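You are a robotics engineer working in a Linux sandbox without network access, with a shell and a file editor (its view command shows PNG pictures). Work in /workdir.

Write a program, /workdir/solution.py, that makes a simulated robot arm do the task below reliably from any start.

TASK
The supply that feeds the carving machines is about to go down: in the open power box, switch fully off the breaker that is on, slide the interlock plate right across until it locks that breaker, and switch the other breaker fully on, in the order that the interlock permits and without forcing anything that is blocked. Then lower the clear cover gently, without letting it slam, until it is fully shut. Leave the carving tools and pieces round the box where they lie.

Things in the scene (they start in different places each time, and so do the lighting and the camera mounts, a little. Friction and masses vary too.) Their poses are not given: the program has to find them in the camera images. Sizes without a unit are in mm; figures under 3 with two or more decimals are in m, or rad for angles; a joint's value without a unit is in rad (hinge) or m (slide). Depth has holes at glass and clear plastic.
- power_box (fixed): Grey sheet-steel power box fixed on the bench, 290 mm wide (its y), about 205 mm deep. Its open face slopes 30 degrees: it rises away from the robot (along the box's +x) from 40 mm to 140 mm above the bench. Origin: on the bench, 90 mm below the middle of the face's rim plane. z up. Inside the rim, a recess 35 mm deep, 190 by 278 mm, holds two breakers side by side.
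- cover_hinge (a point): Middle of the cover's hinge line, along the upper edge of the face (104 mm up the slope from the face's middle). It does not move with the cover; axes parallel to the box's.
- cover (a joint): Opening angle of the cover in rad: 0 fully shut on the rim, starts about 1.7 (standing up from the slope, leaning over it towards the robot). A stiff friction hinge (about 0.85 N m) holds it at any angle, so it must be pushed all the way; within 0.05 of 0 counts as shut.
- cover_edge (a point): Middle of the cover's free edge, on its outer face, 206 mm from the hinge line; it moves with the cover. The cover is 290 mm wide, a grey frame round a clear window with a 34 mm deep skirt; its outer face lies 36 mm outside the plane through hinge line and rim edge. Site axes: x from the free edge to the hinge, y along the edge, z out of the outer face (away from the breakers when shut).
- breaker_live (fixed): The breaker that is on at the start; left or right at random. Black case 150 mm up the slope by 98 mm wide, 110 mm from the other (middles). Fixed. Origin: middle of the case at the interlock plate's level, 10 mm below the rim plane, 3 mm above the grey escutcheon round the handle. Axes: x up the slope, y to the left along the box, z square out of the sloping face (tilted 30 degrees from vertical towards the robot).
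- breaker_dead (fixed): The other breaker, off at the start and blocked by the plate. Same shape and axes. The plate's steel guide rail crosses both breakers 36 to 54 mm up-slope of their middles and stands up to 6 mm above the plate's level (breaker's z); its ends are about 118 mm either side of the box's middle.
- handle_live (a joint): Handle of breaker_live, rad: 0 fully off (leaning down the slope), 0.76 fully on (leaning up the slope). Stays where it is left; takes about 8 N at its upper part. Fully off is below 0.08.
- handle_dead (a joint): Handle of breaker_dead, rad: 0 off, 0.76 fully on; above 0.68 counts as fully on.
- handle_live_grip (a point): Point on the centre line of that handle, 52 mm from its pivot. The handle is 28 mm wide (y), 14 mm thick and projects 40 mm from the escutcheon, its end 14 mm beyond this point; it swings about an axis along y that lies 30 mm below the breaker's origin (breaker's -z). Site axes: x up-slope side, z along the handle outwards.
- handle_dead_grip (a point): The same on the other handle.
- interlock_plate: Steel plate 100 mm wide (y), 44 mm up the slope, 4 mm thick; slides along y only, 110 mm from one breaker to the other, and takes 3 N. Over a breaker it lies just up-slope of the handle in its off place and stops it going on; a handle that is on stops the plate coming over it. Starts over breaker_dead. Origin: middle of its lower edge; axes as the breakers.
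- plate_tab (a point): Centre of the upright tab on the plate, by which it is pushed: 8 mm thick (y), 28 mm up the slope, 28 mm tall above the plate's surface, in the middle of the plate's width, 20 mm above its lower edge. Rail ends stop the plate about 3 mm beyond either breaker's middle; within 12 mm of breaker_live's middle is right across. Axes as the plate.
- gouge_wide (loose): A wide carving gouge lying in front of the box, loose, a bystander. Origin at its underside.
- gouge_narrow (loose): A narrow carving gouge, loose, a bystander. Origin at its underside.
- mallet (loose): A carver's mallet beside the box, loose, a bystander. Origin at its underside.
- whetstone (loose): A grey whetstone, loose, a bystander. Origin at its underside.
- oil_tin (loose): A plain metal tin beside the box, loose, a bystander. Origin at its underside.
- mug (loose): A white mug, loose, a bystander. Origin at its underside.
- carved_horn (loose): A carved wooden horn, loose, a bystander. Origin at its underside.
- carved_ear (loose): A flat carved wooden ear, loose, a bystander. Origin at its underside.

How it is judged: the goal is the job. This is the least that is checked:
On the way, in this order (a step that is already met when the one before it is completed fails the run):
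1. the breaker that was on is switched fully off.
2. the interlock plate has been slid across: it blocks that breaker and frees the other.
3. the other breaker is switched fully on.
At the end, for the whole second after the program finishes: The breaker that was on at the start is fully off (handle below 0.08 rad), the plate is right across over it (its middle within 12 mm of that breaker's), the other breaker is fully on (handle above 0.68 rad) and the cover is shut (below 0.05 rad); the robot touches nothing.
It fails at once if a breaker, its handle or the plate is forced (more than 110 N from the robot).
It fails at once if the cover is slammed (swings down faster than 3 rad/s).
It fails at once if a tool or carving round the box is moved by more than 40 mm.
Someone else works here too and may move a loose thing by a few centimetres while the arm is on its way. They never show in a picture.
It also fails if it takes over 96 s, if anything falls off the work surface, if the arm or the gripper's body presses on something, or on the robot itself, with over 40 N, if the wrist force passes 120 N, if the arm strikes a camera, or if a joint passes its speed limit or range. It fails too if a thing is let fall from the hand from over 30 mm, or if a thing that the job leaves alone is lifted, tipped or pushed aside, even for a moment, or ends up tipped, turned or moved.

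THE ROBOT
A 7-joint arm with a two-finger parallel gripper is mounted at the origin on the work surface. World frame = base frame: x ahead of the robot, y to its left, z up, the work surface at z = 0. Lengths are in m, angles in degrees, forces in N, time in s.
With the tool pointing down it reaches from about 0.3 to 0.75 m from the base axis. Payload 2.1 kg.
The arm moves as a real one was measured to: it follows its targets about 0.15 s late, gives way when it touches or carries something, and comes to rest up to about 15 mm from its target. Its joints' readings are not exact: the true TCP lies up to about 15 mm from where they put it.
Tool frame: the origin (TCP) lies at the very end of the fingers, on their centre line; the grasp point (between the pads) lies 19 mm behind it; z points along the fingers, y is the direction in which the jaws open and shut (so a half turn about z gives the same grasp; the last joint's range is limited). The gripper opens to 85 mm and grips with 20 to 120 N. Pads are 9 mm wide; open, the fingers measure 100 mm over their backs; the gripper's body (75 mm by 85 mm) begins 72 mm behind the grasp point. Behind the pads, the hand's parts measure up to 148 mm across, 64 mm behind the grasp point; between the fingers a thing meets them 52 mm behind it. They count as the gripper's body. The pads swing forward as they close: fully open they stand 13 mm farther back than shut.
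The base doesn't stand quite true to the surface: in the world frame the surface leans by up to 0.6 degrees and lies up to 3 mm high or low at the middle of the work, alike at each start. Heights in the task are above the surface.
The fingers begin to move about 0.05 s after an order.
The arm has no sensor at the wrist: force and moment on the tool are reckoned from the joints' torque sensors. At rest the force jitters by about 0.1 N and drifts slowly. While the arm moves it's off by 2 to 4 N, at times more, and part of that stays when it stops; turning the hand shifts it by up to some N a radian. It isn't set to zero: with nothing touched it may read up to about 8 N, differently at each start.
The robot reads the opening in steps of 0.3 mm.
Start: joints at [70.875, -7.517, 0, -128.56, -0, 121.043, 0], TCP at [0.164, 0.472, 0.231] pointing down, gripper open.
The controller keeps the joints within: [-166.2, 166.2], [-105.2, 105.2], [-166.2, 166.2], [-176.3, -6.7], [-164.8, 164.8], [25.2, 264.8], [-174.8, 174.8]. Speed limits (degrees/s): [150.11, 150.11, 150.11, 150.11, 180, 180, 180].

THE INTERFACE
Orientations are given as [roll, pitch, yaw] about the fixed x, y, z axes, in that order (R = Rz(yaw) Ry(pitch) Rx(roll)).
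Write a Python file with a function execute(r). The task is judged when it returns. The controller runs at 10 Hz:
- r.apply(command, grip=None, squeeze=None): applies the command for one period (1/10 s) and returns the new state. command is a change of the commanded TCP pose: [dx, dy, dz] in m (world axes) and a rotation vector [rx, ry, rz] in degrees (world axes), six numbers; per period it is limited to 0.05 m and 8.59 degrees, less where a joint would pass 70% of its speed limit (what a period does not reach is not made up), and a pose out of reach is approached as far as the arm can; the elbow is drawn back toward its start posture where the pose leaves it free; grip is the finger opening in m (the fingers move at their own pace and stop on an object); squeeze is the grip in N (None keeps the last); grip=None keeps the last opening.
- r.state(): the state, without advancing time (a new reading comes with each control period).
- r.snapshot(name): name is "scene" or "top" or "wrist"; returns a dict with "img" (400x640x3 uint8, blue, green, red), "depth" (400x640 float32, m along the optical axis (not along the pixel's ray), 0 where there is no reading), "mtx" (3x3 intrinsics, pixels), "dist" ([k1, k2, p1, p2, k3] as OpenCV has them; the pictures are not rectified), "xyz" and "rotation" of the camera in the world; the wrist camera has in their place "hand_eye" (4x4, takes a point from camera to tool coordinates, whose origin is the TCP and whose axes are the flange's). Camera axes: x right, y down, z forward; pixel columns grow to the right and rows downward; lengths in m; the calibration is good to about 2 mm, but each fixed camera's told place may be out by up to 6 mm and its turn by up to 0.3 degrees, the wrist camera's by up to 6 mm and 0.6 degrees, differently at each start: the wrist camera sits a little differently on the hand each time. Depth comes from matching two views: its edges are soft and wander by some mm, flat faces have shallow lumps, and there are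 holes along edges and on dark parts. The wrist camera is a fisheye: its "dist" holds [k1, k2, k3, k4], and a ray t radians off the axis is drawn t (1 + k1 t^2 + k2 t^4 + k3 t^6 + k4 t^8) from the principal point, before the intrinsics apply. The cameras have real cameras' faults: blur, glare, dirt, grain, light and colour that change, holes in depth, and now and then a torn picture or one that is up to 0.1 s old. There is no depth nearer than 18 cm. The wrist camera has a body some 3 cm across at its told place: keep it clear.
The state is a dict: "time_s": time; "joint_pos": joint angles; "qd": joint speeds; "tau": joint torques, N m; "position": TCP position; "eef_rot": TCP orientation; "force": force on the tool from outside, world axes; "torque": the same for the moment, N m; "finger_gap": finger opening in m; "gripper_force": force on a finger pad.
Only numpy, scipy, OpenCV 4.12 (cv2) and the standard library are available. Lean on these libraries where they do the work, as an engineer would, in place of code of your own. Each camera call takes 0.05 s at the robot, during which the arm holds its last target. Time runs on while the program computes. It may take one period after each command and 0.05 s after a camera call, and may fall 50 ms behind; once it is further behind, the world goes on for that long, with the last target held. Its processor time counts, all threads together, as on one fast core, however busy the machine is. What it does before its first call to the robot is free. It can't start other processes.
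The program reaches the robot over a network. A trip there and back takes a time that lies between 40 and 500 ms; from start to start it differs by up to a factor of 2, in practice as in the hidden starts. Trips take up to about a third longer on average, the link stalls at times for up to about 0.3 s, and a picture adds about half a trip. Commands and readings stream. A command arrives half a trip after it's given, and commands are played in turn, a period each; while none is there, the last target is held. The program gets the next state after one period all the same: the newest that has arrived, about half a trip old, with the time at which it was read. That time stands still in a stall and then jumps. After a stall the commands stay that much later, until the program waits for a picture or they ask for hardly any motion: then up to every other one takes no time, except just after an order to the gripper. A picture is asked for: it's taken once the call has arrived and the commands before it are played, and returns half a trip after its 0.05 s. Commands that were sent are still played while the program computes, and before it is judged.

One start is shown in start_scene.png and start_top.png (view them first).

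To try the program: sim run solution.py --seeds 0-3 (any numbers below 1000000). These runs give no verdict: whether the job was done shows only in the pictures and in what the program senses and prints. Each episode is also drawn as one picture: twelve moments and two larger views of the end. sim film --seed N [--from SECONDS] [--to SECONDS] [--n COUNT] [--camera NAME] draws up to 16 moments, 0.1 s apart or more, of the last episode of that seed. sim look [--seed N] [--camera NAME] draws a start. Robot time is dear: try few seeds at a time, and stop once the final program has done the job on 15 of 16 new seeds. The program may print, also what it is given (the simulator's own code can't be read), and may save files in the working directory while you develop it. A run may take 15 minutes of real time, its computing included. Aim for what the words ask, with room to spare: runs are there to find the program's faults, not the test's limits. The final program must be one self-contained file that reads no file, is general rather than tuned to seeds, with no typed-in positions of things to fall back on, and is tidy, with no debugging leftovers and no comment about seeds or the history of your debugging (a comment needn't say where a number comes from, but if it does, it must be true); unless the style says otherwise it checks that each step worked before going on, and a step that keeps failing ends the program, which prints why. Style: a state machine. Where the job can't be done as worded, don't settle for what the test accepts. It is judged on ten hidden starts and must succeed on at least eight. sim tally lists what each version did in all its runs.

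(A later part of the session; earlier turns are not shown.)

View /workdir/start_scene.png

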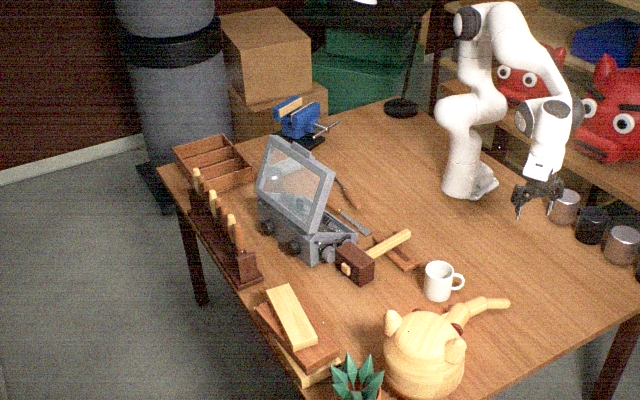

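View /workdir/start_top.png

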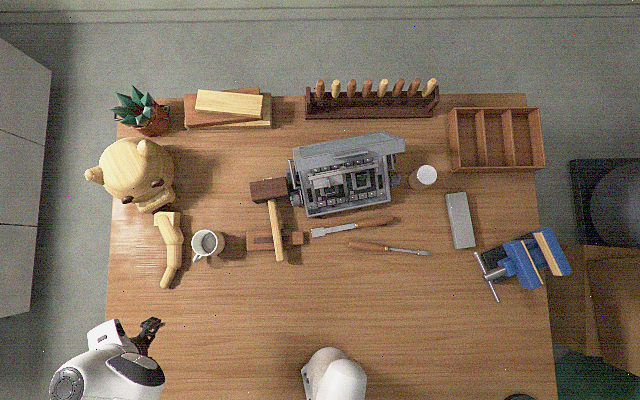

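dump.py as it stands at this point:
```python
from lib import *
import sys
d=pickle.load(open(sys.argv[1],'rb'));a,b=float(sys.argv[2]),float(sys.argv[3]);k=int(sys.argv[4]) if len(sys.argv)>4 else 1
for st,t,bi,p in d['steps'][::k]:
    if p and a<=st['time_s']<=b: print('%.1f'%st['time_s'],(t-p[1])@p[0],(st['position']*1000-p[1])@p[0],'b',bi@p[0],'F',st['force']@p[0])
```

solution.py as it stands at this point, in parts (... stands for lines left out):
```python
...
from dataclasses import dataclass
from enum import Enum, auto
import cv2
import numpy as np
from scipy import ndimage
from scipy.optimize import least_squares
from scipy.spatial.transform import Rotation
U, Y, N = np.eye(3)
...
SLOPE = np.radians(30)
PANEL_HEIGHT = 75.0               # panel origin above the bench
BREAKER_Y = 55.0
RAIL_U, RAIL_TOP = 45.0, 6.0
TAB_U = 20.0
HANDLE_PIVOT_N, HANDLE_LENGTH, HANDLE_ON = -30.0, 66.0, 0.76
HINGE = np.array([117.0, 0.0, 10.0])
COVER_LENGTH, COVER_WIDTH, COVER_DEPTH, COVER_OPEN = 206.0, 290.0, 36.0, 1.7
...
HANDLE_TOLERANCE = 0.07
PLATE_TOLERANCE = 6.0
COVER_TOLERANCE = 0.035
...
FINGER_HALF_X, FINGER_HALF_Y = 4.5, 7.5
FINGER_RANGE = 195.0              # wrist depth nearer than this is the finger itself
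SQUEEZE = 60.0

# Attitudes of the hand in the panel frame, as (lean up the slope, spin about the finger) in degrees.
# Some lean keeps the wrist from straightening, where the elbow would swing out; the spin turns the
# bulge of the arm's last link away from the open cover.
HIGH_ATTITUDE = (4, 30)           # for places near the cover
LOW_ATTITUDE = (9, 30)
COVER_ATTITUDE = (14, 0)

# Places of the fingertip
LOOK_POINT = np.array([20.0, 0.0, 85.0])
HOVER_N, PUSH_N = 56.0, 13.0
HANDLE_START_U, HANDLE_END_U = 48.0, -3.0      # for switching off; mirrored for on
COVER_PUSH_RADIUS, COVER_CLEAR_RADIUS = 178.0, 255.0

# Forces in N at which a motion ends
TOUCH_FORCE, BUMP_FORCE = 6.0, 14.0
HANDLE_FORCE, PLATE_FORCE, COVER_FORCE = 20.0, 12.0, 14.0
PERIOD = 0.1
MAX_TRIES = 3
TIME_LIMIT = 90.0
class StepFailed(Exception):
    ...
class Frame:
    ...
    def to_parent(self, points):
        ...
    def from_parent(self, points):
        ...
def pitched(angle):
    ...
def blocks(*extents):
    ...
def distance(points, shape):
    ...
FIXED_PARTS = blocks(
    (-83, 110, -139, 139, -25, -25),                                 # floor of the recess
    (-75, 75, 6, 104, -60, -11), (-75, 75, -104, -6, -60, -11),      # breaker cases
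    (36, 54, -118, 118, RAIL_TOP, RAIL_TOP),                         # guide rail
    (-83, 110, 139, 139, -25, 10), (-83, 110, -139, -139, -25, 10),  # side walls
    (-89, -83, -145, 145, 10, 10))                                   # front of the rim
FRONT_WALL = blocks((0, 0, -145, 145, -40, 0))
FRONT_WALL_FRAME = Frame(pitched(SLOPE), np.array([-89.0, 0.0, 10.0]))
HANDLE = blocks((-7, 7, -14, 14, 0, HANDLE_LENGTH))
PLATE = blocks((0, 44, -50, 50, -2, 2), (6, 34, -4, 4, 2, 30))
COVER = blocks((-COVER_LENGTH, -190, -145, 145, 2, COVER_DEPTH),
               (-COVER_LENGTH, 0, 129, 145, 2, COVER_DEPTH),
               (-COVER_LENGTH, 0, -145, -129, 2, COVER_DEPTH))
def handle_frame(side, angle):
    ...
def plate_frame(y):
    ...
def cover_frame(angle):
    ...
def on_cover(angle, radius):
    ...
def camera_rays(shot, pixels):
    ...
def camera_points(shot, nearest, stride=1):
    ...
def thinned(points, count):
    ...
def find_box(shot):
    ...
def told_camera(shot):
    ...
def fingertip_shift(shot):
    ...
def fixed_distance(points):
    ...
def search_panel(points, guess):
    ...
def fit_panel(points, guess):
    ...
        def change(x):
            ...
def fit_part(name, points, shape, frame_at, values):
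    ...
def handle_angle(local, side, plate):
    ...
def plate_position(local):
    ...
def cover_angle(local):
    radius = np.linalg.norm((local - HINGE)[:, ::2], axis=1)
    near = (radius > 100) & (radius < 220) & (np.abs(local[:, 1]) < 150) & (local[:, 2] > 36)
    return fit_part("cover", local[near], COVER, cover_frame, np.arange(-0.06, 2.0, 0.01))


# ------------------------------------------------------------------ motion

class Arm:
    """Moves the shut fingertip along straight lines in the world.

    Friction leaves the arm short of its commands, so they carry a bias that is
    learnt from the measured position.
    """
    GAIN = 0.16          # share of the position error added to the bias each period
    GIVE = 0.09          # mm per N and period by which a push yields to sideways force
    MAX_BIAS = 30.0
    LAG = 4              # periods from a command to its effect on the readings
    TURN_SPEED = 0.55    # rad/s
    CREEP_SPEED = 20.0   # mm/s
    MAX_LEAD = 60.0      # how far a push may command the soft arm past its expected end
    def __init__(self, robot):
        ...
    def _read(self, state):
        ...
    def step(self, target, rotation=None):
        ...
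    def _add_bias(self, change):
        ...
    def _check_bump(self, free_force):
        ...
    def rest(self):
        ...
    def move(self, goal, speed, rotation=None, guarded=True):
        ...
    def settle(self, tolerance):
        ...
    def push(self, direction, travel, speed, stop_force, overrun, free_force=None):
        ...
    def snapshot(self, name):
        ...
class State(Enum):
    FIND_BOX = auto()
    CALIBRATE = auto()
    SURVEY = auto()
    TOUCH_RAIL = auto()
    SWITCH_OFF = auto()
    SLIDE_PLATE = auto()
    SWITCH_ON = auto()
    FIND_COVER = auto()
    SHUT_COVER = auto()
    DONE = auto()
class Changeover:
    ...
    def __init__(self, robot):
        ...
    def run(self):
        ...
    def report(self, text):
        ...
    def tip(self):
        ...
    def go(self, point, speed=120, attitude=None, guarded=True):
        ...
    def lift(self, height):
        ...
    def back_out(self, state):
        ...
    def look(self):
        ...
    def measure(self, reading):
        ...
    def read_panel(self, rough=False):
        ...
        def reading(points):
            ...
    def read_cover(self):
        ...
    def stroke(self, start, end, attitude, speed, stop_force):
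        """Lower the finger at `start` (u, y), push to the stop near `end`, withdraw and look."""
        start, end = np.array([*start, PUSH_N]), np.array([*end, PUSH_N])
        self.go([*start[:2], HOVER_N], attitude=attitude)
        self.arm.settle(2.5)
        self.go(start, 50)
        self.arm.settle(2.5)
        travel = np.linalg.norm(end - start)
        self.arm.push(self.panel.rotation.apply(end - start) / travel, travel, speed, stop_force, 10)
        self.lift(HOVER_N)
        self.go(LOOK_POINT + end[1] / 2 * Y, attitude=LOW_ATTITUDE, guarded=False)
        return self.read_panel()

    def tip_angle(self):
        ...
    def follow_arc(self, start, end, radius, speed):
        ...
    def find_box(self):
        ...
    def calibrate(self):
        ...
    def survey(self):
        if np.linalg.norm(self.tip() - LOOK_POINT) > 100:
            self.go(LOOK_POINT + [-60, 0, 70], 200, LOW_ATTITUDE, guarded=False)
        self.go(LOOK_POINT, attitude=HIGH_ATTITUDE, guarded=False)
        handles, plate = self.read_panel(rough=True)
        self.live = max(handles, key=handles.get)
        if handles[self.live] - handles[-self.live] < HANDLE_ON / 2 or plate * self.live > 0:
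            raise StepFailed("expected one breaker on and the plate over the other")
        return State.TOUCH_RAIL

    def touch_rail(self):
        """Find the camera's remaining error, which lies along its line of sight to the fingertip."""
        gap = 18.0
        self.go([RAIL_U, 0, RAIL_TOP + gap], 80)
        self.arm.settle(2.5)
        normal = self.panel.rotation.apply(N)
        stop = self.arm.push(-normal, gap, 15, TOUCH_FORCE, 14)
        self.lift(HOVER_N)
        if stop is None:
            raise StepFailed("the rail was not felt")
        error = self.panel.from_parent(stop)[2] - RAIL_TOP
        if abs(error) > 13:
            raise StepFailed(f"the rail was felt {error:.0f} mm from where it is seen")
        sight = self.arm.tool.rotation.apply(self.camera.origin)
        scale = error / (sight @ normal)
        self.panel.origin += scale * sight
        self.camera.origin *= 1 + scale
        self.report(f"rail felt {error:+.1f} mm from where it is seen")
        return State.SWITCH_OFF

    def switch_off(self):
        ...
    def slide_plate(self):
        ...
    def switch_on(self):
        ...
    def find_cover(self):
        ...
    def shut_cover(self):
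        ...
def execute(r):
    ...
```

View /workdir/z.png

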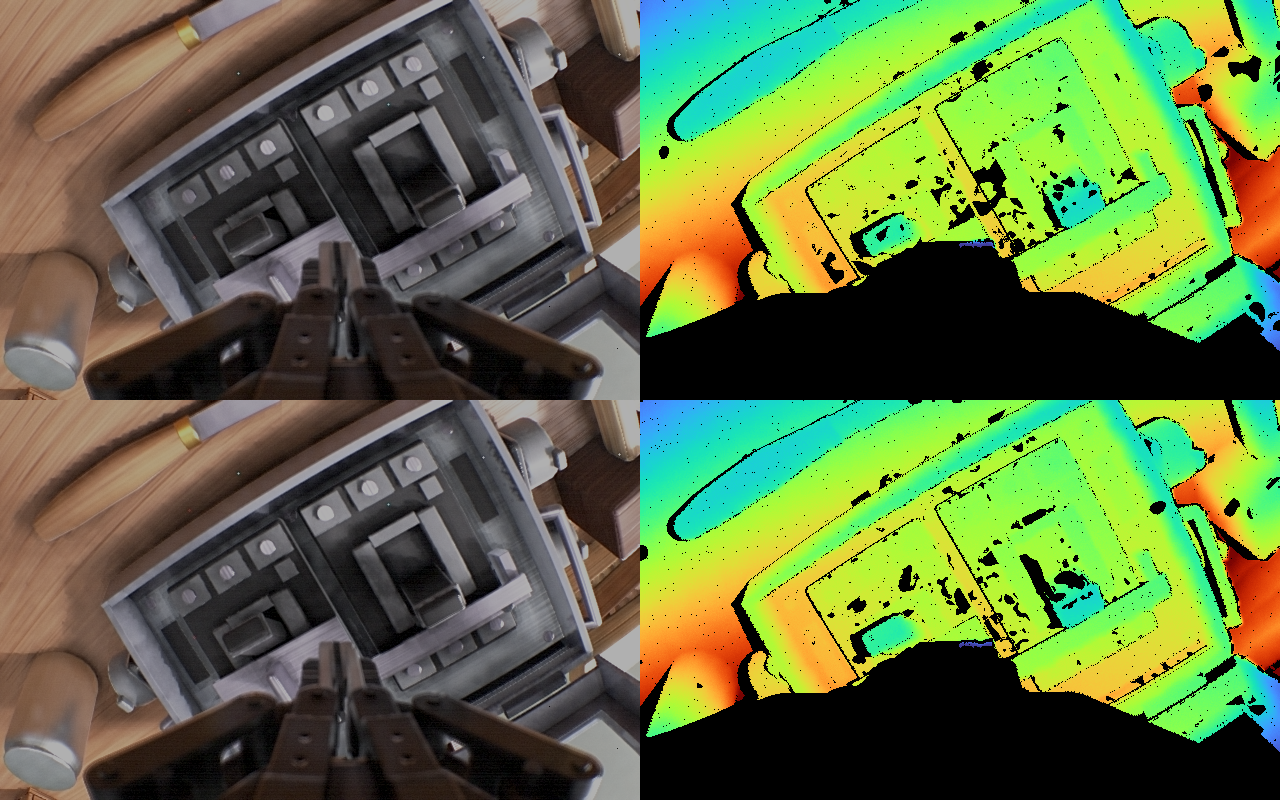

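```bash
cd /workdir; python3 - <<'E'
s=open('solution.py').read()
def rep(a,b,c=1):
    global s
    assert s.count(a)>=1,a
    s=s.replace(a,b)
rep("COVER_ATTITUDE = (14, 0)\n","LOOK_ATTITUDE = (2, 0)            # spun, the fingers would hide half the panel\nCOVER_ATTITUDE = (14, 0)\n")
rep("[20.0, 0.0, 85.0]","[30.0, 0.0, 85.0]")
rep("end[1] / 2 * Y, attitude=LOW_ATTITUDE","end[1] / 2 * Y, attitude=LOOK_ATTITUDE")
rep("[-60, 0, 70], 200, LOW_ATTITUDE","[-60, 0, 60], 200, LOOK_ATTITUDE")
rep("self.go(LOOK_POINT, attitude=HIGH_ATTITUDE, guarded=False)","self.go(LOOK_POINT, attitude=LOOK_ATTITUDE, guarded=False)")
rep("        self.go([RAIL_U, 0, RAIL_TOP + gap], 80)\n","        self.go([RAIL_U, 0, HOVER_N], attitude=HIGH_ATTITUDE)\n        self.go([RAIL_U, 0, RAIL_TOP + gap], 70)\n")
rep("TURN_SPEED = 0.55 ","TURN_SPEED = 0.7  ")
open('solution.py','w').write(s)
E
cat solution.py wrap.txt > dev.py; sim run dev.py --seeds 5 | tee out.txt; python3 dump.py $(grep -o 'data/r_.*pkl' out.txt) 6 90 2
```

```text
seed 5: ran (67.26 s, 0.18 s of it while the program computed)
  peaks (forces smoothed over 0.04 s; joint_speed as a share of its limit): {'wrist_N': 22.86, 'joint_speed': 0.33}
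  printed:
      0.4 s  box at [633.  78.] mm
      1.1 s  wrist camera shifted by [ 3.3  2.2 -0.9] mm
      5.4 s  handles left 0.74, right -0.00 rad, plate at -55 mm
     10.9 s  rail felt -0.9 mm from where it is seen
     25.2 s  handles left 0.01, right 0.02 rad, plate at -55 mm
     37.7 s  handles left -0.01, right 0.01 rad, plate at 59 mm
     49.2 s  handles left -0.01, right 0.76 rad, plate at 58 mm
     53.1 s  cover at 1.63 rad
     65.9 s  cover at -0.01 rad
     65.9 s  done: breakers changed over and cover shut
    data/r_15790176136990.pkl
seed 5 drawn, picture: /workdir/pics/film_12_5.png
1 run
6.1 [35.2 -0.  64.7] [23.2 -2.7 77.1] b [0. 0. 0.] F [ 0.4 -2.2 -0.7]
6.3 [43.7 -0.  57.2] [33.7 -1.2 66.3] b [0. 0. 0.] F [ 0.9 -2.3  0. ]
6.5 [45.  -0.  52.7] [41.2 -0.8 58.2] b [0. 0. 0.] F [ 2.2 -2.1 -0.9]
6.7 [45.  -0.  35.3] [39.7 -1.5 51.3] b [0. 0. 0.] F [ 1.9 -3.5 -0.2]
6.9 [45. -0. 24.] [35.4 -4.1 34.5] b [0. 0. 0.] F [ 0.8 -2.8 -1.1]
7.1 [45. -0. 24.] [36.8 -3.5 25.3] b [0. 0. 0.] F [ 1.  -3.4 -1.2]
7.3 [45. -0. 24.] [38.9 -3.2 25.7] b [0. 0. 0.] F [ 0.2 -4.  -0.7]
7.5 [45. -0. 24.] [39.  -3.5 25.6] b [ 1.   0.5 -0.3] F [ 0.1 -3.6 -0.8]
7.7 [45. -0. 24.] [39.4 -3.2 25.8] b [ 2.9  1.7 -0.8] F [-0.2 -4.  -0.9]
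7.9 [45. -0. 24.] [41.4 -1.8 26.6] b [ 4.5  2.6 -1.4] F [-0.  -3.7 -0.5]
8.1 [45. -0. 24.] [43.2 -0.7 26.7] b [ 5.5  3.  -2.3] F [ 0.5 -2.4 -0.4]
8.3 [45. -0. 24.] [44.3 -0.1 25.4] b [ 6.   3.2 -3.2] F [ 0.8 -2.6 -0.2]
8.5 [45.  -0.  22.5] [44.7  0.1 24.7] b [ 6.1  3.2 -3.2] F [ 1.3 -2.5 -0.7]
8.7 [45.  -0.  19.5] [44.7  0.1 23.2] b [ 6.2  3.2 -3.2] F [ 1.5 -2.6 -0.3]
8.9 [45.  -0.  16.5] [44.1 -0.3 20.1] b [ 6.4  3.2 -3.2] F [ 1.1 -3.4 -0.3]
9.1 [45.  -0.  13.5] [43.9 -0.5 17.1] b [ 6.6  3.1 -3.2] F [ 1.7 -1.6 -0.2]
9.3 [45.  -0.  10.5] [43.8 -0.7 14.8] b [ 7.   3.3 -3.2] F [ 2.3 -2.4  0.6]
9.5 [45.  -0.   7.5] [43.9 -0.6 11.3] b [ 7.4  3.4 -3.2] F [ 1.8 -3.6  0. ]
9.7 [45.   0.   4.5] [44.3 -0.3  8.3] b [ 7.8  3.4 -3.2] F [ 1.8 -2.3 -0.2]
9.9 [45.  -0.   1.5] [44.7 -0.4  5.4] b [ 8.   3.5 -3.2] F [ 1.7 -2.7 -0.5]
10.1 [47.1  0.3 -1.5] [44.8 -0.2  5.1] b [ 6.   3.2 -3.2] F [-1.5 -4.   6.4]
10.3 [45.4 -0.1  7.8] [44.9 -0.2  5.1] b [ 6.   3.2 -3.2] F [-1.4 -4.2  6.8]
10.5 [44.8 -0.2 14.4] [45.  -0.1  5.3] b [ 6.   3.2 -3.2] F [-1.4 -3.7  2.4]
10.7 [44.8 -0.2 33.6] [46.8  1.4  7. ] b [ 6.   3.2 -3.2] F [ 1.9 -3.9 -1.9]
10.9 [44.8 -0.2 52.7] [56.3  5.5 21.5] b [ 6.   3.2 -3.2] F [ 0.8 -2.5 -1.2]
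11.1 [44.9  5.7 56.8] [58.2  6.7 43.1] b [ 6.   3.2 -3.2] F [ 0.5 -2.8 -1.5]
11.3 [46.8 35.6 56.3] [55.  10.9 50.4] b [ 6.   3.2 -3.2] F [ 2.4 -3.5 -1.7]
11.5 [48. 55. 56.] [48.9 43.1 55.8] b [ 6.   3.2 -3.2] F [ 0.  -2.1 -1.2]
11.7 [48. 55. 56.] [49.  63.7 57.6] b [ 6.   3.2 -3.2] F [ 0.6 -1.9  0.4]
11.9 [48. 55. 56.] [49.9 60.7 54.8] b [ 6.   3.2 -3.2] F [ 0.5 -3.2 -0.9]
12.1 [48. 55. 56.] [50.4 60.3 54.7] b [ 6.   3.2 -3.2] F [ 0.8 -2.8 -0.9]
12.3 [48. 55. 56.] [50.4 60.3 54.7] b [ 5.3  1.5 -2.7] F [ 0.6 -2.9 -1. ]
12.5 [48. 55. 56.] [50.4 60.3 54.7] b [ 4.5 -0.2 -2.3] F [ 0.4 -2.9 -1. ]
12.7 [48. 55. 56.] [50.8 59.3 54.6] b [ 3.7 -1.8 -1.9] F [ 0.5 -3.4 -0.5]
12.9 [48. 55. 56.] [51.2 57.9 54.4] b [ 2.8 -3.  -1.4] F [ 0.8 -2.7 -0. ]
13.1 [48. 55. 56.] [50.9 56.7 54. ] b [ 1.7 -3.8 -0.9] F [ 0.5 -3.2 -0.8]
13.3 [48. 55. 56.] [49.8 55.7 53.5] b [ 0.9 -4.3 -0.2] F [ 1.5 -3.4 -1.4]
13.5 [48. 55. 56.] [48.9 55.3 53.1] b [ 0.4 -4.5  0.6] F [ 0.6 -3.5 -1.7]
13.7 [48. 55. 56.] [48.5 55.1 52.9] b [ 0.1 -4.5  1.6] F [ 0.7 -3.5 -1.6]
13.9 [48. 55. 56.] [48.5 55.1 52.9] b [-0.  -4.6  2.6] F [ 1.  -3.4 -1.6]
14.1 [48. 55. 56.] [48.5 55.1 52.9] b [-0.2 -4.6  3.6] F [ 1.  -3.5 -1.5]
14.3 [48. 55. 56.] [48.5 55.1 52.9] b [-0.3 -4.6  4.6] F [ 0.9 -3.4 -1.7]
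14.5 [48. 55. 56.] [49.1 55.2 53.6] b [-0.5 -4.6  5.5] F [ 0.7 -3.3 -1.2]
14.7 [48. 55. 56.] [49.3 55.1 54.5] b [-0.7 -4.7  5.9] F [ 0.3 -3.4 -1.1]
14.9 [48.  55.  50.6] [49.  54.9 55.1] b [-0.7 -4.7  5.9] F [ 0.8 -3.3  0. ]
15.1 [48.  55.  38.1] [46.8 53.7 54.2] b [-0.7 -4.7  5.9] F [ 0.2 -3.5  0.2]
15.3 [48.  55.  24.1] [44.  51.3 51. ] b [-0.7 -4.7  5.9] F [ 1.2 -1.7  0.3]
15.5 [48.  55.  14.5] [36.8 47.4 34.8] b [-0.7 -4.7  5.9] F [ 1.5 -3.1 -0.5]
15.7 [48. 55. 13.] [37.5 47.8 24.4] b [-0.7 -4.7  5.9] F [ 0.8 -3.1 -0.9]
15.9 [48. 55. 13.] [39.  48.5 21.6] b [-0.7 -4.7  5.9] F [ 0.5 -2.3  0.3]
16.1 [48. 55. 13.] [39.7 48.7 21.9] b [-0.7 -4.7  5.9] F [ 0.4 -2.6 -0.1]
16.3 [48. 55. 13.] [39.8 48.5 21.8] b [ 1.9 -2.6  3.1] F [ 0.7 -2.7 -0.5]
16.5 [48. 55. 13.] [40.9 48.8 21.8] b [ 4.5 -0.5  0.2] F [ 1.5 -3.5 -0.4]
16.7 [48. 55. 13.] [43.9 50.  19.5] b [ 6.6  1.4 -2.4] F [ 1.1 -2.2 -0.2]
16.9 [48. 55. 13.] [46.7 51.4 16. ] b [ 7.6  2.8 -4.2] F [ 1.3 -3.2  0.9]
17.1 [48. 55. 13.] [48.8 52.4 13.4] b [ 7.8  3.9 -4.9] F [ 0.5 -3.4  0.6]
17.3 [48. 55. 13.] [50.1 53.3 11.7] b [ 7.5  4.6 -4.9] F [ 0.6 -2.2 -0.4]
17.5 [48. 55. 13.] [50.1 54.5 11.3] b [ 6.8  5.1 -4.4] F [ 0.5 -2.6 -1. ]
17.7 [48. 55. 13.] [49.8 55.6 11.5] b [ 6.4  5.2 -4.2] F [ 0.4 -2.7 -1.1]
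17.9 [43. 55. 13.] [49.5 56.4 11.6] b [ 6.4  5.  -4. ] F [ 0.7 -2.8 -1.7]
18.1 [38. 55. 13.] [46.1 57.5 10.6] b [ 6.4  4.7 -3.8] F [ 1.  -3.3 -0.6]
18.3 [33. 55. 13.] [40.5 57.5  9.1] b [ 6.4  4.2 -3.2] F [ 1.4 -2.5 -0.2]
18.5 [28. 55. 13.] [37.2 57.6  8. ] b [ 6.4  3.8 -2.4] F [ 2.8 -2.8 -0. ]
18.7 [23. 55. 13.] [36.8 57.8  7.8] b [ 6.4  3.3 -1.3] F [ 4.3 -3.2  2.2]
18.9 [18. 55. 13.] [36.6 57.9  7.9] b [6.4 2.7 0.1] F [ 7.1 -3.5  1.3]
19.1 [13. 55. 13.] [35.1 58.   8.5] b [6.4 2.  1.4] F [ 7.4 -3.7  1.7]
19.3 [ 8. 55. 13.] [30.4 58.1 10.5] b [6.4 1.4 2.6] F [ 7.6 -2.9  1.8]
19.5 [ 3. 55. 13.] [25.  58.2 12.2] b [6.4 0.8 3.5] F [ 8.3 -4.   1.7]
19.7 [-2. 55. 13.] [19.8 58.2 13.4] b [6.4 0.2 4.1] F [ 8.5 -2.3  2.3]
19.9 [-6.5 55.  13. ] [13.7 58.3 14.4] b [ 6.4 -0.2  4.5] F [ 6.8 -2.7  2.8]
20.1 [-10.5  55.   13. ] [ 8.5 58.4 14.7] b [ 6.4 -0.8  4.9] F [ 6.  -0.9  2. ]
20.3 [-14.5  55.   13. ] [ 4.9 58.4 14.7] b [ 6.4 -1.   5.2] F [ 6.3 -1.2  1.6]
20.5 [-18.5  55.   13. ] [ 2.5 58.3 14.7] b [ 6.4 -1.4  5.3] F [ 7.7 -1.1  0.3]
20.7 [-22.5  55.   13. ] [-0.6 58.4 14.5] b [ 6.4 -1.7  5.3] F [ 8.2 -2.3  0.8]
20.9 [-26.5  55.   13. ] [-4.4 58.4 14.1] b [ 6.4 -2.1  5.3] F [ 7.9 -1.3 -0.3]
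21.1 [-30.5  55.   13. ] [-7.3 58.4 13.8] b [ 6.4 -2.4  5.2] F [ 9.6 -1.2 -2.5]
21.3 [-34.5  55.   13. ] [-7.7 58.3 14. ] b [ 6.4 -2.6  4.7] F [12.7 -0.5 -4.3]
21.5 [-38.5  55.   13. ] [-8.  58.3 14.2] b [ 6.4 -2.8  3.9] F [14.5 -0.2 -5.6]
21.7 [-42.5  55.   13. ] [-8.5 58.3 14.6] b [ 6.4 -2.8  2.8] F [16.  -0.  -6.4]
21.9 [-46.5  55.   13. ] [-8.9 58.2 14.9] b [ 6.4 -2.9  1.5] F [17.5  0.6 -7.3]
22.1 [-50.5  55.   13. ] [-9.3 58.2 15.3] b [ 6.4 -2.8  0. ] F [19.6  0.5 -8.5]
22.3 [-54.5  55.   13. ] [-9.6 58.2 15.2] b [ 6.4 -2.8 -1.6] F [21.3  0.5 -6.5]
22.5 [-53.6  47.6  15.6] [-9.9 58.3 15. ] b [ 6.4  5.2 -4.2] F [22.6 -0.4 -4.3]
22.7 [-35.7  51.4  15.4] [-9.5 58.5 15.2] b [ 6.4  5.2 -4.2] F [18.6 -0.8 -4. ]
22.9 [-14.1  56.   15.2] [-8.2 58.9 14.9] b [ 6.4  5.2 -4.2] F [ 6.7 -5.2  4.9]
23.1 [-3.6 58.2 15.2] [-5.4 60.5 14. ] b [ 6.4  5.2 -4.2] F [-0.1 -3.4 -1. ]
23.3 [-3.6 58.2 25.7] [ 1.6 63.2 15.3] b [ 6.4  5.2 -4.2] F [ 0.5 -2.4 -0. ]
23.5 [-3.6 58.2 45.4] [ 3.6 64.3 16.8] b [ 6.4  5.2 -4.2] F [ 0.1 -3.4 -0.8]
23.7 [-3.6 58.2 56. ] [ 9.7 66.6 30.2] b [ 6.4  5.2 -4.2] F [ 0.5 -2.8 -0.2]
23.9 [ 1.6 53.4 60.5] [ 9.2 66.4 45.9] b [ 6.4  5.2 -4.2] F [ 1.7 -2.8  0.2]
24.1 [13.2 42.9 70.5] [10.6 62.7 50.4] b [ 6.4  5.2 -4.2] F [ 0.1 -3.2 -0.6]
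24.3 [24.7 32.3 80.5] [22.6 51.5 57.9] b [ 6.4  5.2 -4.2] F [ 0.  -1.8 -0.5]
24.5 [30.  27.5 85. ] [36.8 39.6 70. ] b [ 6.4  5.2 -4.2] F [ 0.7 -2.5 -1.7]
24.7 [30.  27.5 85. ] [40.4 35.5 75.5] b [ 6.4  5.2 -4.2] F [ 0.7 -2.6 -0.3]
24.9 [30.  27.5 85. ] [38.3 37.  75.3] b [ 6.4  5.2 -4.2] F [ 0.4 -2.2 -1.8]
25.3 [31.3 27.  85.4] [39.5 36.2 75.5] b [ 6.5  5.1 -4.1] F [ 0.9 -2.6 -1.7]
25.5 [30.2 15.8 82.4] [39.8 32.5 74.7] b [ 6.5  5.1 -4.1] F [ 0.3 -1.8 -0.1]
25.7 [ 27.4 -11.   75.1] [39.6 10.1 70.1] b [ 6.5  5.1 -4.1] F [ 0.1 -2.4 -0.5]
25.9 [ 24.  -43.   66.4] [ 36.6 -25.4  63.3] b [ 6.5  5.1 -4.1] F [ 2.4 -2.3 -0.2]
26.1 [ 21.2 -69.8  59.1] [ 32.4 -56.4  58.4] b [ 6.5  5.1 -4.1] F [ 2.5 -3.1 -0.7]
26.3 [ 20. -81.  56.] [ 28.1 -77.3  54.2] b [ 6.5  5.1 -4.1] F [ 2.7 -2.9 -1.2]
26.5 [ 20. -81.  56.] [ 26.3 -78.4  52.9] b [ 6.5  5.1 -4.1] F [ 2.  -2.1 -0.7]
26.7 [ 20. -81.  56.] [ 25.9 -76.1  52.9] b [ 6.5  5.1 -4.1] F [ 1.5 -2.3 -0.5]
26.9 [ 20. -81.  56.] [ 25.9 -76.7  52.8] b [ 5.5  4.4 -3.6] F [ 1.2 -1.8 -0.2]
27.1 [ 20. -81.  56.] [ 25.8 -76.8  52.6] b [ 3.7  3.  -2.6] F [ 1.7 -2.  -0.9]
27.3 [ 20. -81.  56.] [ 25.6 -78.   52.5] b [ 1.8  1.7 -1.5] F [ 1.3 -2.7 -0.3]
27.4 [ 20. -81.  56.] [ 24.9 -78.7  52.2] b [ 0.1  0.9 -0.3] F [ 1.2 -2.4 -0.5]
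27.7 [ 20. -81.  56.] [ 22.7 -79.5  51.5] b [-1.1  0.3  1. ] F [ 1.2 -2.9 -0.7]
27.9 [ 20. -81.  56.] [ 22.1 -79.6  51.3] b [-2.  -0.2  2.5] F [ 1.1 -2.7 -0.6]
28.1 [ 20. -81.  56.] [ 20.9 -80.2  50.9] b [-2.5 -0.6  4. ] F [ 1.  -2.9 -0.8]
28.3 [ 20. -81.  56.] [ 20.5 -80.3  51.3] b [-2.8 -0.9  5.6] F [ 1.3 -2.9 -1.5]
28.5 [ 20. -81.  56.] [ 20.3 -80.4  53. ] b [-2.9 -1.1  7. ] F [ 1.9 -2.7 -0.2]
28.7 [ 20. -81.  56.] [ 20.3 -80.4  54.7] b [-2.9 -1.2  7.5] F [ 1.5 -2.4 -0.2]
28.9 [ 20.  -81.   50.6] [ 20.3 -80.3  56. ] b [-2.9 -1.2  7.5] F [ 1.  -2.9 -0.6]
29.1 [ 20.  -81.   38.1] [ 19.3 -80.5  56. ] b [-2.9 -1.2  7.5] F [ 0.7 -3.  -1. ]
29.3 [ 20.  -81.   24.1] [ 15.4 -81.6  53.4] b [-2.9 -1.2  7.5] F [ 1.3 -2.9  0.5]
29.5 [ 20.  -81.   14.5] [  7.8 -83.2  42.7] b [-2.9 -1.2  7.5] F [ 0.6 -3.8  0.1]
29.7 [ 20. -81.  13.] [  7.6 -83.5  30.8] b [-2.9 -1.2  7.5] F [ 0.6 -4.5  0.7]
29.9 [ 20. -81.  13.] [  8.7 -83.4  23.4] b [-2.9 -1.2  7.5] F [ 1.2 -3.8 -0.3]
30.1 [ 20. -81.  13.] [ 10.1 -83.1  23.4] b [-2.9 -1.2  7.5] F [ 1.9 -3.1 -0.2]
30.3 [ 20. -81.  13.] [ 10.1 -83.1  23.4] b [-1.4 -0.9  5.9] F [ 1.8 -2.9 -0.5]
30.5 [ 20. -81.  13.] [ 10.4 -83.   23.5] b [ 1.8 -0.2  2.5] F [ 1.8 -2.7 -0.5]
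30.7 [ 20. -81.  13.] [ 13.4 -82.4  22.3] b [ 4.9  0.5 -0.8] F [ 0.8 -2.3 -0.8]
30.9 [ 20. -81.  13.] [ 16.  -81.9  18.8] b [ 6.8  0.9 -3.5] F [ 0.9 -2.5 -2.4]
31.1 [ 20. -81.  13.] [ 18.9 -81.4  15.4] b [ 7.8  1.1 -5.2] F [ 1.  -2.5 -0.7]
31.3 [ 20. -81.  13.] [ 20.7 -81.1  12.8] b [ 8.   1.2 -5.5] F [ 1.4 -2.9  0.4]
31.5 [ 20. -72.  13.] [ 21.5 -80.6  11.6] b [ 7.8  1.2 -5.5] F [ 1.3 -3.7 -0.4]
31.7 [ 20. -63.  13.] [ 22.  -73.1  11.5] b [ 7.5  1.2 -5.4] F [ 1.2 -3.6 -0.9]
31.9 [ 20. -54.  13.] [ 22.1 -66.   11.4] b [ 7.3  1.2 -5.3] F [ 1.3 -5.9 -0.4]
32.1 [ 20. -45.  13.] [ 22.1 -57.1  11.4] b [ 7.   1.2 -5.2] F [ 1.8 -6.7  0.2]
32.3 [ 20. -36.  13.] [ 22.3 -46.6  11.4] b [ 6.7  1.2 -5.1] F [ 1.7 -6.5 -0.9]
32.5 [ 20. -27.  13.] [ 22.4 -37.3  11.4] b [ 6.4  1.2 -5. ] F [ 2.5 -6.2 -0.4]
32.7 [ 20. -18.  13.] [ 22.5 -28.1  11.3] b [ 6.1  1.2 -4.8] F [ 1.2 -5.9 -0.8]
32.9 [20. -9. 13.] [ 22.7 -18.9  11.3] b [ 5.8  1.2 -4.8] F [ 1.6 -5.9 -1.9]
33.1 [20.  0. 13.] [ 22.8 -10.   11.3] b [ 5.5  1.2 -4.9] F [ 2.6 -6.4 -1.6]
33.3 [20.  9. 13.] [22.9 -0.4 11.3] b [ 5.2  1.2 -4.9] F [ 1.6 -5.  -1.3]
33.5 [20. 18. 13.] [23.   8.6 11.2] b [ 4.8  1.2 -4.9] F [ 1.4 -6.4 -1.3]
33.7 [20. 27. 13.] [23.1 17.2 11.2] b [ 4.4  1.2 -4.8] F [ 2.7 -6.6 -0.5]
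33.9 [20. 36. 13.] [23.2 26.5 11.2] b [ 4.2  1.2 -4.7] F [ 3.3 -5.8 -0.5]
34.1 [20. 45. 13.] [23.2 35.1 11.2] b [ 4.1  1.2 -4.6] F [ 3.7 -5.  -1.4]
34.3 [20. 49. 13.] [23.3 44.2 11.2] b [ 3.9  1.2 -4.5] F [ 3.7 -7.8 -1.1]
34.5 [20. 53. 13.] [23.4 44.2 11.2] b [ 3.7  1.2 -4.4] F [ 3.  -9.  -0.5]
34.7 [20. 57. 13.] [23.4 44.3 11.2] b [ 3.5  1.2 -4.2] F [  2.4 -10.4  -0.1]
34.9 [20. 61. 13.] [23.3 44.4 11.3] b [ 3.2  1.2 -4. ] F [  3.3 -12.7   0. ]
35.1 [20. 65. 13.] [23.3 44.6 11.4] b [ 3.   1.2 -3.7] F [  3.4 -14.9   0.3]
35.3 [14.9 69.  15. ] [23.3 44.7 11.4] b [ 8.   1.2 -5.5] F [  3.5 -17.3   0.1]
35.5 [19.1 53.8 13.2] [23.4 44.5 11.4] b [ 8.   1.2 -5.5] F [  3.2 -16.2   0.9]
35.7 [23.3 38.6 11.4] [23.7 43.2 11.2] b [ 8.   1.2 -5.5] F [-0.3 -4.8  1.8]
35.9 [23.3 38.6 23. ] [26.  37.4 10.2] b [ 8.   1.2 -5.5] F [ 1.5 -2.2 -1.2]
36.1 [23.3 38.6 44.4] [29.8 37.  11.9] b [ 8.   1.2 -5.5] F [ 0.8 -2.  -2.3]
36.3 [23.3 38.6 56. ] [39.2 41.5 27.4] b [ 8.   1.2 -5.5] F [ 2.2 -2.9 -1.1]
36.5 [24.4 35.9 60.5] [38.9 40.9 44.4] b [ 8.   1.2 -5.5] F [ 2.  -4.3 -1.4]
36.7 [26.7 29.8 70.5] [34.3 39.1 48.2] b [ 8.   1.2 -5.5] F [ 1.7 -2.7 -0.1]
36.9 [29.  23.8 80.5] [33.8 34.9 56.6] b [ 8.   1.2 -5.5] F [ 0.6 -2.3 -1.2]
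37.1 [30. 21. 85.] [36.4 26.6 67.9] b [ 8.   1.2 -5.5] F [ 0.5 -1.6 -1.5]
37.2 [30. 21. 85.] [36.6 24.9 70.1] b [ 8.   1.2 -5.5] F [ 1.4 -3.4 -0. ]
37.5 [30. 21. 85.] [35.1 22.9 74.9] b [ 8.   1.2 -5.5] F [ 1.5 -3.4 -0.6]
37.9 [26.6 19.  84.1] [33.7 23.  74.7] b [ 8.   1.2 -5.6] F [ 1.5 -2.4 -0.9]
38.1 [12.2  4.7 78.7] [26.9 14.9 71. ] b [ 8.   1.2 -5.6] F [ 1.3 -1.1  0.5]
38.3 [ -9.6 -16.9  70.5] [ 8.8 -6.5 61.6] b [ 8.   1.2 -5.6] F [ 2.5 -2.  -2.2]
38.5 [-31.4 -38.5  62.2] [-14.3 -29.7  52.6] b [ 8.   1.2 -5.6] F [ 0.7 -2.5 -0.3]
38.7 [-45.8 -52.9  56.8] [-33.2 -47.6  46.4] b [ 8.   1.2 -5.6] F [ 1.7 -3.4 -1.4]
38.9 [-48. -55.  56.] [-42.4 -56.   43.8] b [ 8.   1.2 -5.6] F [ 1.7 -3.1 -1. ]
39.1 [-48. -55.  56.] [-42.  -56.2  44.7] b [ 8.   1.2 -5.6] F [ 2.2 -2.8 -0.3]
39.3 [-48. -55.  56.] [-41.9 -56.1  44.9] b [ 7.   1.4 -3.8] F [ 1.5 -2.7 -0.3]
39.5 [-48. -55.  56.] [-42.6 -55.4  45.5] b [ 5.   1.7 -0.3] F [ 1.8 -3.1 -0.8]
39.7 [-48. -55.  56.] [-44.  -54.3  48.7] b [3.4 1.8 2.9] F [ 0.8 -2.7 -0.1]
39.9 [-48. -55.  56.] [-45.4 -53.8  52.2] b [2.2 1.5 4.9] F [ 1.7 -3.  -0.7]
40.1 [-48. -55.  56.] [-46.8 -53.8  54.8] b [1.5 1.1 5.9] F [ 1.8 -3.2 -1. ]
40.3 [-48.  -55.   54.5] [-47.8 -54.1  55.8] b [1.5 1.1 5.9] F [ 1.8 -3.2 -0.1]
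40.5 [-48.  -55.   44.9] [-49.  -54.9  55.5] b [1.5 1.1 5.9] F [ 2.3 -3.2 -0.6]
40.7 [-48.  -55.   30.9] [-52.5 -56.4  51. ] b [1.5 1.1 5.9] F [ 1.5 -3.   0.5]
40.9 [-48.  -55.   18.4] [-55.6 -56.7  37.9] b [1.5 1.1 5.9] F [ 0.7 -3.8  0.7]
41.1 [-48. -55.  13.] [-54.9 -56.1  25.6] b [1.5 1.1 5.9] F [ 2.7 -2.7 -0.2]
41.3 [-48. -55.  13.] [-53.7 -55.6  21.7] b [1.5 1.1 5.9] F [ 2.4 -2.1 -1.1]
41.5 [-48. -55.  13.] [-53.  -55.5  21.8] b [1.5 1.1 5.9] F [ 2.3 -2.4 -0.3]
41.7 [-48. -55.  13.] [-52.9 -55.5  21.8] b [3.1 1.2 3.1] F [ 2.2 -2.3 -0.3]
41.9 [-48. -55.  13.] [-51.9 -55.4  21.5] b [4.6 1.4 0.3] F [ 2.1 -2.3 -0.3]
42.1 [-48. -55.  13.] [-50.6 -55.2  19. ] b [ 5.8  1.5 -2.3] F [ 1.  -3.2 -0.3]
42.3 [-48. -55.  13.] [-49.6 -55.   15.9] b [ 6.5  1.5 -3.9] F [ 1.  -3.7 -0.3]
42.5 [-48. -55.  13.] [-48.7 -54.8  13.9] b [ 6.8  1.5 -4.4] F [ 0.5 -3.5 -0.4]
42.7 [-43. -55.  13.] [-46.2 -54.7  13.3] b [ 6.8  1.5 -4.4] F [ 0.6 -2.6 -0.6]
42.9 [-38. -55.  13.] [-44.4 -54.6  12.8] b [ 6.8  1.6 -4.3] F [-3.7 -2.6  1.5]
43.1 [-33. -55.  13.] [-44.  -54.4  12.9] b [ 6.8  1.7 -3.8] F [-6.8 -2.9  1.9]
43.3 [-28. -55.  13.] [-42.5 -54.4  13.2] b [ 6.8  1.6 -3.2] F [-8.7 -3.6  6.8]
43.5 [-23. -55.  13.] [-40.5 -54.5  13.8] b [ 6.8  1.5 -1.6] F [-11.1  -3.3  13.4]
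43.7 [-18. -55.  13.] [-35.3 -54.7  15.9] b [6.8 1.4 0.7] F [-9.9 -4.8 13.1]
43.9 [-13. -55.  13.] [-24.9 -54.9  18.6] b [6.8 1.2 2.6] F [-6.3 -4.4 11. ]
44.1 [ -8. -55.  13.] [-16.3 -55.1  20.2] b [6.8 1.  3.3] F [-3.6 -3.1 -0.1]
44.3 [ -3. -55.  13.] [-11.  -55.3  20.3] b [6.8 1.  2.3] F [-3.  -3.8  1.5]
44.5 [  2. -55.  13.] [ -5.7 -55.4  19.9] b [6.8 1.  1.5] F [-3.6 -3.8  1.9]
44.7 [  6.5 -55.   13. ] [ -0.5 -55.5  19.1] b [6.8 1.1 0.9] F [-3.5 -3.9  0.2]
44.9 [ 10.5 -55.   13. ] [  3.6 -55.7  18.3] b [6.8 1.1 0.2] F [-5.1 -2.7  2.8]
45.1 [ 14.5 -55.   13. ] [  3.7 -55.7  18.4] b [ 6.8  1.3 -0.1] F [-6.4 -2.8  3.8]
45.3 [ 18.5 -55.   13. ] [  3.9 -55.8  18.4] b [ 6.8  1.5 -0.1] F [-8.7 -2.7  4.1]
45.5 [ 22.5 -55.   13. ] [  4.  -55.9  18.5] b [ 6.8  1.8 -0.1] F [-10.2  -3.2   4.6]
45.7 [ 26.5 -55.   13. ] [  4.2 -56.   18.6] b [ 6.8  1.9 -0.1] F [-11.6  -3.3   4.5]
45.9 [ 30.5 -55.   13. ] [  4.3 -56.1  18.7] b [ 6.8  2.1 -0. ] F [-13.2  -3.4   5.5]
46.1 [ 34.5 -55.   13. ] [  4.5 -56.2  18.8] b [6.8 2.2 0.2] F [-15.4  -3.6   6. ]
46.3 [ 38.5 -55.   13. ] [  4.6 -56.3  18.9] b [6.8 2.4 0.5] F [-16.7  -3.8   6.2]
46.5 [ 42.5 -55.   13. ] [  4.8 -56.5  19. ] b [6.8 2.4 0.7] F [-18.4  -3.8   5.5]
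46.7 [ 46.5 -54.   18.1] [  4.9 -56.6  19.1] b [ 6.8  1.5 -4.4] F [-20.7  -4.1   5.5]
46.9 [ 34.2 -54.7  18.4] [  4.7 -56.6  19. ] b [ 6.8  1.5 -4.4] F [-18.6  -3.7   7.6]
47.1 [ 11.2 -55.9  18.8] [  3.5 -56.5  18.5] b [ 6.8  1.5 -4.4] F [-8.1 -5.4 14.1]
47.3 [ -1.1 -56.5  19. ] [  2.1 -55.8  17.2] b [ 6.8  1.5 -4.4] F [ 0.6 -2.8  0.2]
47.5 [ -1.1 -56.5  32. ] [  0.2 -54.2  15.3] b [ 6.8  1.5 -4.4] F [ 1.3 -1.7 -1.2]
47.7 [ -1.1 -56.5  52.2] [  5.3 -53.7  23.5] b [ 6.8  1.5 -4.4] F [ 0.8 -2.7 -2. ]
47.9 [  0.2 -55.3  57.2] [ 11.7 -52.7  41.9] b [ 6.8  1.5 -4.4] F [ 1.4 -2.9  0.1]
48.1 [  8.7 -47.3  65.2] [ 11.7 -50.6  49.5] b [ 6.8  1.5 -4.4] F [ 1.5 -3.6 -1.2]
48.3 [ 20.1 -36.7  75.8] [ 17.1 -41.5  56.6] b [ 6.8  1.5 -4.4] F [ 1.5 -3.6 -0.5]
48.5 [ 28.7 -28.7  83.8] [ 28.2 -32.5  68.7] b [ 6.8  1.5 -4.4] F [-0.3 -1.9  0. ]
48.7 [ 30.  -27.5  85. ] [ 35.  -27.8  75.3] b [ 6.8  1.5 -4.4] F [ 0.6 -1.8 -0.5]
48.9 [ 30.  -27.5  85. ] [ 34.6 -27.1  75.5] b [ 6.8  1.5 -4.4] F [ 0.2 -3.8 -0.6]
49.3 [ 30.2 -26.9  85.1] [ 34.8 -26.5  75.6] b [0. 0. 0.] F [-0.4 -3.3 -1. ]
49.5 [ 29.  -25.5  93.9] [ 31.3 -26.8  77.7] b [0. 0. 0.] F [-0.3 -3.6 -1.6]
49.7 [ 26.1 -21.6 116.6] [ 31.9 -22.7  93.4] b [0. 0. 0.] F [ 1.5 -2.6  0.2]
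49.9 [ 22.  -16.3 147.6] [ 33.3 -15.3 120.5] b [0. 0. 0.] F [ 0.9 -1.7 -0.3]
50.1 [ 17.6 -10.6 181.5] [ 31.  -10.6 154.5] b [0. 0. 0.] F [ 0.6 -2.6  0.1]
50.3 [ 13.6  -5.3 212.5] [ 26.5  -5.6 188.3] b [0. 0. 0.] F [ 1.1 -1.7  0.1]
50.5 [ 10.7  -1.5 235.2] [ 21.7  -1.5 217.8] b [0. 0. 0.] F [-0.1 -2.1 -0.2]
50.7 [  9.5  -0.  244. ] [ 17.6   0.2 236.4] b [0. 0. 0.] F [ 0.  -2.  -1.6]
50.9 [ 15.7  -0.  244.2] [ 15.6   0.2 240.3] b [0. 0. 0.] F [-0.8 -2.  -1.8]
51.0 [ 32.4  -0.  244.7] [ 17.    0.6 241.8] b [0. 0. 0.] F [-0.3 -2.6 -1.9]
51.3 [ 56.9  -0.  245.5] [ 38.6  -0.9 249.9] b [0. 0. 0.] F [ 0.7 -2.7 -0.6]
51.5 [ 86.2  -0.  246.4] [ 61.8  -1.7 249.5] b [0. 0. 0.] F [ 0.1 -2.3 -0.7]
51.7 [117.7  -0.  247.3] [ 92.4  -2.4 250.9] b [0. 0. 0.] F [ 0.6 -1.9 -0.2]
51.9 [148.4  -0.  248.3] [123.7  -2.9 251.4] b [0. 0. 0.] F [-0.3 -2.3  0. ]
52.1 [175.7  -0.  249.1] [153.4  -3.2 251.5] b [0. 0. 0.] F [ 0.6 -1.6 -0.3]
52.3 [196.6  -0.  249.7] [178.   -3.2 251.3] b [0. 0. 0.] F [ 1.  -1.7 -2.1]
52.5 [208.4  -0.  250.1] [197.8  -2.8 250.6] b [0. 0. 0.] F [ 1.6 -2.6 -0.7]
52.7 [210.   -0.  250.2] [207.8  -2.2 249.3] b [0. 0. 0.] F [ 1.7 -2.2 -0.5]
52.9 [210.   -0.  250.2] [209.6  -1.7 248.6] b [0. 0. 0.] F [ 0.8 -2.6 -0.1]
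53.3 [200.3  -0.  253.7] [209.3  -1.9 249.3] b [0. 0. 0.] F [ 1.4 -2.5 -0.2]
53.5 [200.3  -0.  253.7] [207.   -2.2 247.7] b [0. 0. 0.] F [ 1.9 -2.6 -0.6]
53.7 [200.3  -0.  253.7] [206.9  -2.1 247.7] b [-1.   0.3  1. ] F [ 2.1 -2.3  0.1]
53.9 [200.3  -0.  253.7] [206.6  -1.5 248.2] b [-3.1  1.   2.9] F [ 2.2 -2.4  0.5]
54.0 [200.3  -0.  253.7] [205.8  -0.9 249.2] b [-5.1  1.4  4.5] F [ 2.  -2.8  0.5]
54.3 [200.3  -0.  253.7] [203.3  -0.3 251.8] b [-6.8  1.7  5.9] F [ 1.6 -1.6  0.4]
54.5 [200.   -0.  251.9] [202.5  -0.5 251.8] b [-6.8  1.7  5.9] F [ 1.8 -1.7  1. ]
54.7 [197.7  -0.  239.9] [201.1   0.  252.8] b [-6.8  1.7  5.9] F [ 1.6 -2.  -0.4]
54.8 [194.1  -0.  221. ] [199.   -0.1 252.7] b [-6.8  1.7  5.9] F [ 1.8 -1.1 -0.4]
55.1 [190.2  -0.  200.8] [187.3  -1.4 243. ] b [-6.8  1.7  5.9] F [ 2.  -2.6 -1.3]
55.3 [187.1  -0.  184.6] [180.6  -0.8 225.5] b [-6.8  1.7  5.9] F [ 0.4 -1.8 -1.1]
55.5 [185.8  -0.  178.1] [176.4  -0.9 203.8] b [-6.8  1.7  5.9] F [ 1.6 -2.3 -0.8]
55.7 [185.8  -0.  178.1] [174.2  -0.8 189.6] b [-6.8  1.7  5.9] F [ 1.7 -1.6 -0.6]
55.9 [185.8  -0.  178.1] [173.9  -0.6 185.1] b [-6.8  1.7  5.9] F [ 0.7 -1.8 -0.4]
56.1 [185.8  -0.  178.1] [174.3  -0.5 185.1] b [-5.   1.7  4.8] F [ 1.  -1.9 -0.6]
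56.3 [185.8  -0.  178.1] [174.4  -0.6 185.1] b [-1.3  1.9  2.6] F [ 0.9 -2.2 -0.7]
56.5 [185.8  -0.  178.1] [175.4  -1.3 184.6] b [2.3 2.1 0.3] F [ 1.3 -1.7  0.1]
56.7 [185.8  -0.  178.1] [178.4  -1.3 182.6] b [ 5.5  2.6 -1.7] F [ 1.3 -2.9 -0.3]
56.9 [185.8  -0.  178.1] [182.5  -0.8 179.8] b [ 7.6  3.  -2.9] F [ 1.3 -2.2 -0.8]
57.1 [185.8  -0.  178.1] [186.   -0.1 177.7] b [ 8.1  3.1 -3.1] F [ 1.1 -1.4 -0.6]
57.3 [175.7  -0.  181.9] [187.3   0.2 176.9] b [ 8.1  3.1 -3.1] F [ 0.8 -1.5 -0.8]
57.5 [165.3  -0.  185. ] [183.8  -0.1 175.1] b [ 8.1  3.1 -3.1] F [ 2.1 -1.5 -0.5]
57.7 [154.8  -0.  187.6] [173.7   0.1 176.2] b [ 8.1  3.1 -3.1] F [ 1.8 -2.  -1.2]
57.9 [144.2   0.  189.6] [165.8   0.7 179.7] b [ 8.1  3.1 -3.1] F [ 4.9 -2.4 -2.7]
58.1 [133.4  -0.  190.9] [159.8   1.  181.1] b [ 8.1  3.1 -3.1] F [ 3.7 -2.9 -1.8]
58.3 [122.6   0.  191.5] [148.    1.3 183.1] b [ 8.1  3.1 -3.1] F [ 5.3 -2.7 -1.4]
58.5 [111.8  -0.  191.5] [136.8   1.5 184.2] b [ 8.1  3.1 -3.1] F [ 4.5 -2.9 -1. ]
58.7 [101.   -0.  190.9] [125.1   1.8 184.8] b [ 8.1  3.1 -3.1] F [ 4.9 -3.9  0.1]
58.9 [ 90.2  -0.  189.6] [113.7   2.  184.6] b [ 8.1  3.1 -3.1] F [ 4.7 -3.7  1.4]
59.1 [ 79.6  -0.  187.7] [101.3   2.2 183.5] b [ 8.1  3.1 -3.1] F [ 3.7 -3.1  1.3]
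59.3 [ 69.   -0.  185.2] [ 89.4   2.4 181.6] b [ 8.1  3.1 -3.1] F [ 3.7 -2.7  0.9]
59.5 [ 58.7  -0.  182. ] [ 77.8   2.7 179. ] b [ 8.1  3.1 -3.1] F [ 3.  -3.5  2.2]
59.7 [ 48.5  -0.  178.2] [ 66.6   2.9 175.7] b [ 8.1  3.1 -3.1] F [ 2.9 -2.7  2.2]
59.9 [ 38.6  -0.  173.8] [ 55.6   3.1 171.7] b [ 8.1  3.1 -3.1] F [ 3.1 -1.6  1.5]
60.1 [ 29.    0.  168.9] [ 45.1   3.4 167. ] b [ 8.1  3.1 -3.1] F [ 2.2 -1.5  0.7]
60.3 [ 19.7   0.  163.3] [ 34.9   3.6 161.7] b [ 8.1  3.1 -3.1] F [ 2.5 -2.6  2.8]
60.5 [ 10.7  -0.  157.3] [ 25.2   3.8 155.8] b [ 8.1  3.1 -3.1] F [ 1.4 -1.9  0.8]
60.7 [  2.1  -0.  150.7] [ 16.1   4.1 149.5] b [ 8.1  3.1 -3.1] F [ 2.1 -1.4 -1.8]
60.9 [ -6.   -0.  143.6] [  8.    4.1 143.4] b [ 8.1  3.1 -3.1] F [ 3.  -1.1 -0.2]
61.1 [-13.8  -0.  136. ] [ -0.6   3.2 137.7] b [ 8.1  3.1 -3.1] F [ 1.9 -1.8 -0. ]
61.3 [-21.1  -0.  128. ] [ -9.1   2.3 132.2] b [ 8.1  3.1 -3.1] F [ 3.3 -2.  -0.5]
61.5 [-27.8  -0.  119.6] [-17.    1.6 126.4] b [ 8.1  3.1 -3.1] F [ 1.9 -2.4 -0.5]
61.7 [-34.1  -0.  110.7] [-23.9   1.8 118.5] b [ 8.1  3.1 -3.1] F [ 2.4 -2.1  0.1]
61.9 [-39.8  -0.  101.5] [-30.8   2.2 109.1] b [ 8.1  3.1 -3.1] F [ 3.1 -2.1 -0.7]
62.1 [-45.   0.  92.] [-37.    2.8 100.3] b [ 8.1  3.1 -3.1] F [ 1.1 -3.  -1. ]
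62.3 [-49.6  -0.   82.2] [-42.    3.2  91.9] b [ 8.1  3.1 -3.1] F [ 1.9 -1.  -0.6]
62.5 [-53.6  -0.   72.2] [-47.    3.4  81.5] b [ 8.1  3.1 -3.1] F [ 1.7 -2.3  0.6]
62.7 [-55.4   0.   64.5] [-51.1   3.6  71.6] b [ 7.6  2.8 -3.1] F [ 1.8 -1.7 -1. ]
62.9 [-55.4  -0.   59.5] [-53.8   3.5  64.2] b [ 7.1  2.3 -3.1] F [ 2.1 -2.1 -0. ]
63.1 [-55.4  -0.   54.5] [-54.9   2.8  60.6] b [ 6.9  1.8 -3.1] F [ 2.  -2.4  0.6]
63.3 [-55.4  -0.   49.5] [-56.    2.   56.5] b [ 6.8  1.3 -3.1] F [ 0.9 -1.2  0.3]
63.5 [-55.4   0.   44.5] [-56.8   1.3  51.4] b [ 6.7  1.2 -3.1] F [ 1.  -1.   1.2]
63.7 [-55.4  -0.   40.5] [-57.3   0.7  46.5] b [ 6.8  1.2 -3.1] F [ 0.4 -2.3  0. ]
63.9 [-56.7  -2.   36.5] [-57.3   0.7  44.7] b [ 8.1  3.1 -3.1] F [-3.  -3.6 11.5]
64.1 [-57.2  -0.   47. ] [-57.3   0.8  44.7] b [ 8.1  3.1 -3.1] F [-2.9 -3.8 11.2]
64.3 [-57.3   0.7  52.8] [-57.1   1.   45. ] b [ 8.1  3.1 -3.1] F [-3.4 -5.4  5. ]
64.5 [-57.3   0.7  66.9] [-54.3   3.7  47. ] b [ 8.1  3.1 -3.1] F [ 1.5 -1.8 -1.2]
64.7 [-57.3   0.7  88.3] [-45.1   8.2  57.9] b [ 8.1  3.1 -3.1] F [ 1.3 -1.8 -1.4]
64.9 [-57.3   0.7 109.7] [-42.2   7.8  78.8] b [ 8.1  3.1 -3.1] F [ 2.  -2.3 -1.4]
65.1 [-57.3   0.7 123.9] [-41.8   6.3 101. ] b [ 8.1  3.1 -3.1] F [ 2.1 -1.9 -1.1]
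65.3 [-57.3   0.7 126. ] [-43.2   4.5 115.8] b [ 8.1  3.1 -3.1] F [ 2.1 -2.2 -0.8]
65.5 [-57.3   0.7 126. ] [-45.3   3.7 117.5] b [ 8.1  3.1 -3.1] F [ 1.7 -2.5 -1.6]
65.7 [-57.3   0.7 126. ] [-45.9   3.7 117.4] b [ 8.1  3.1 -3.1] F [ 1.3 -2.2 -1.1]
```

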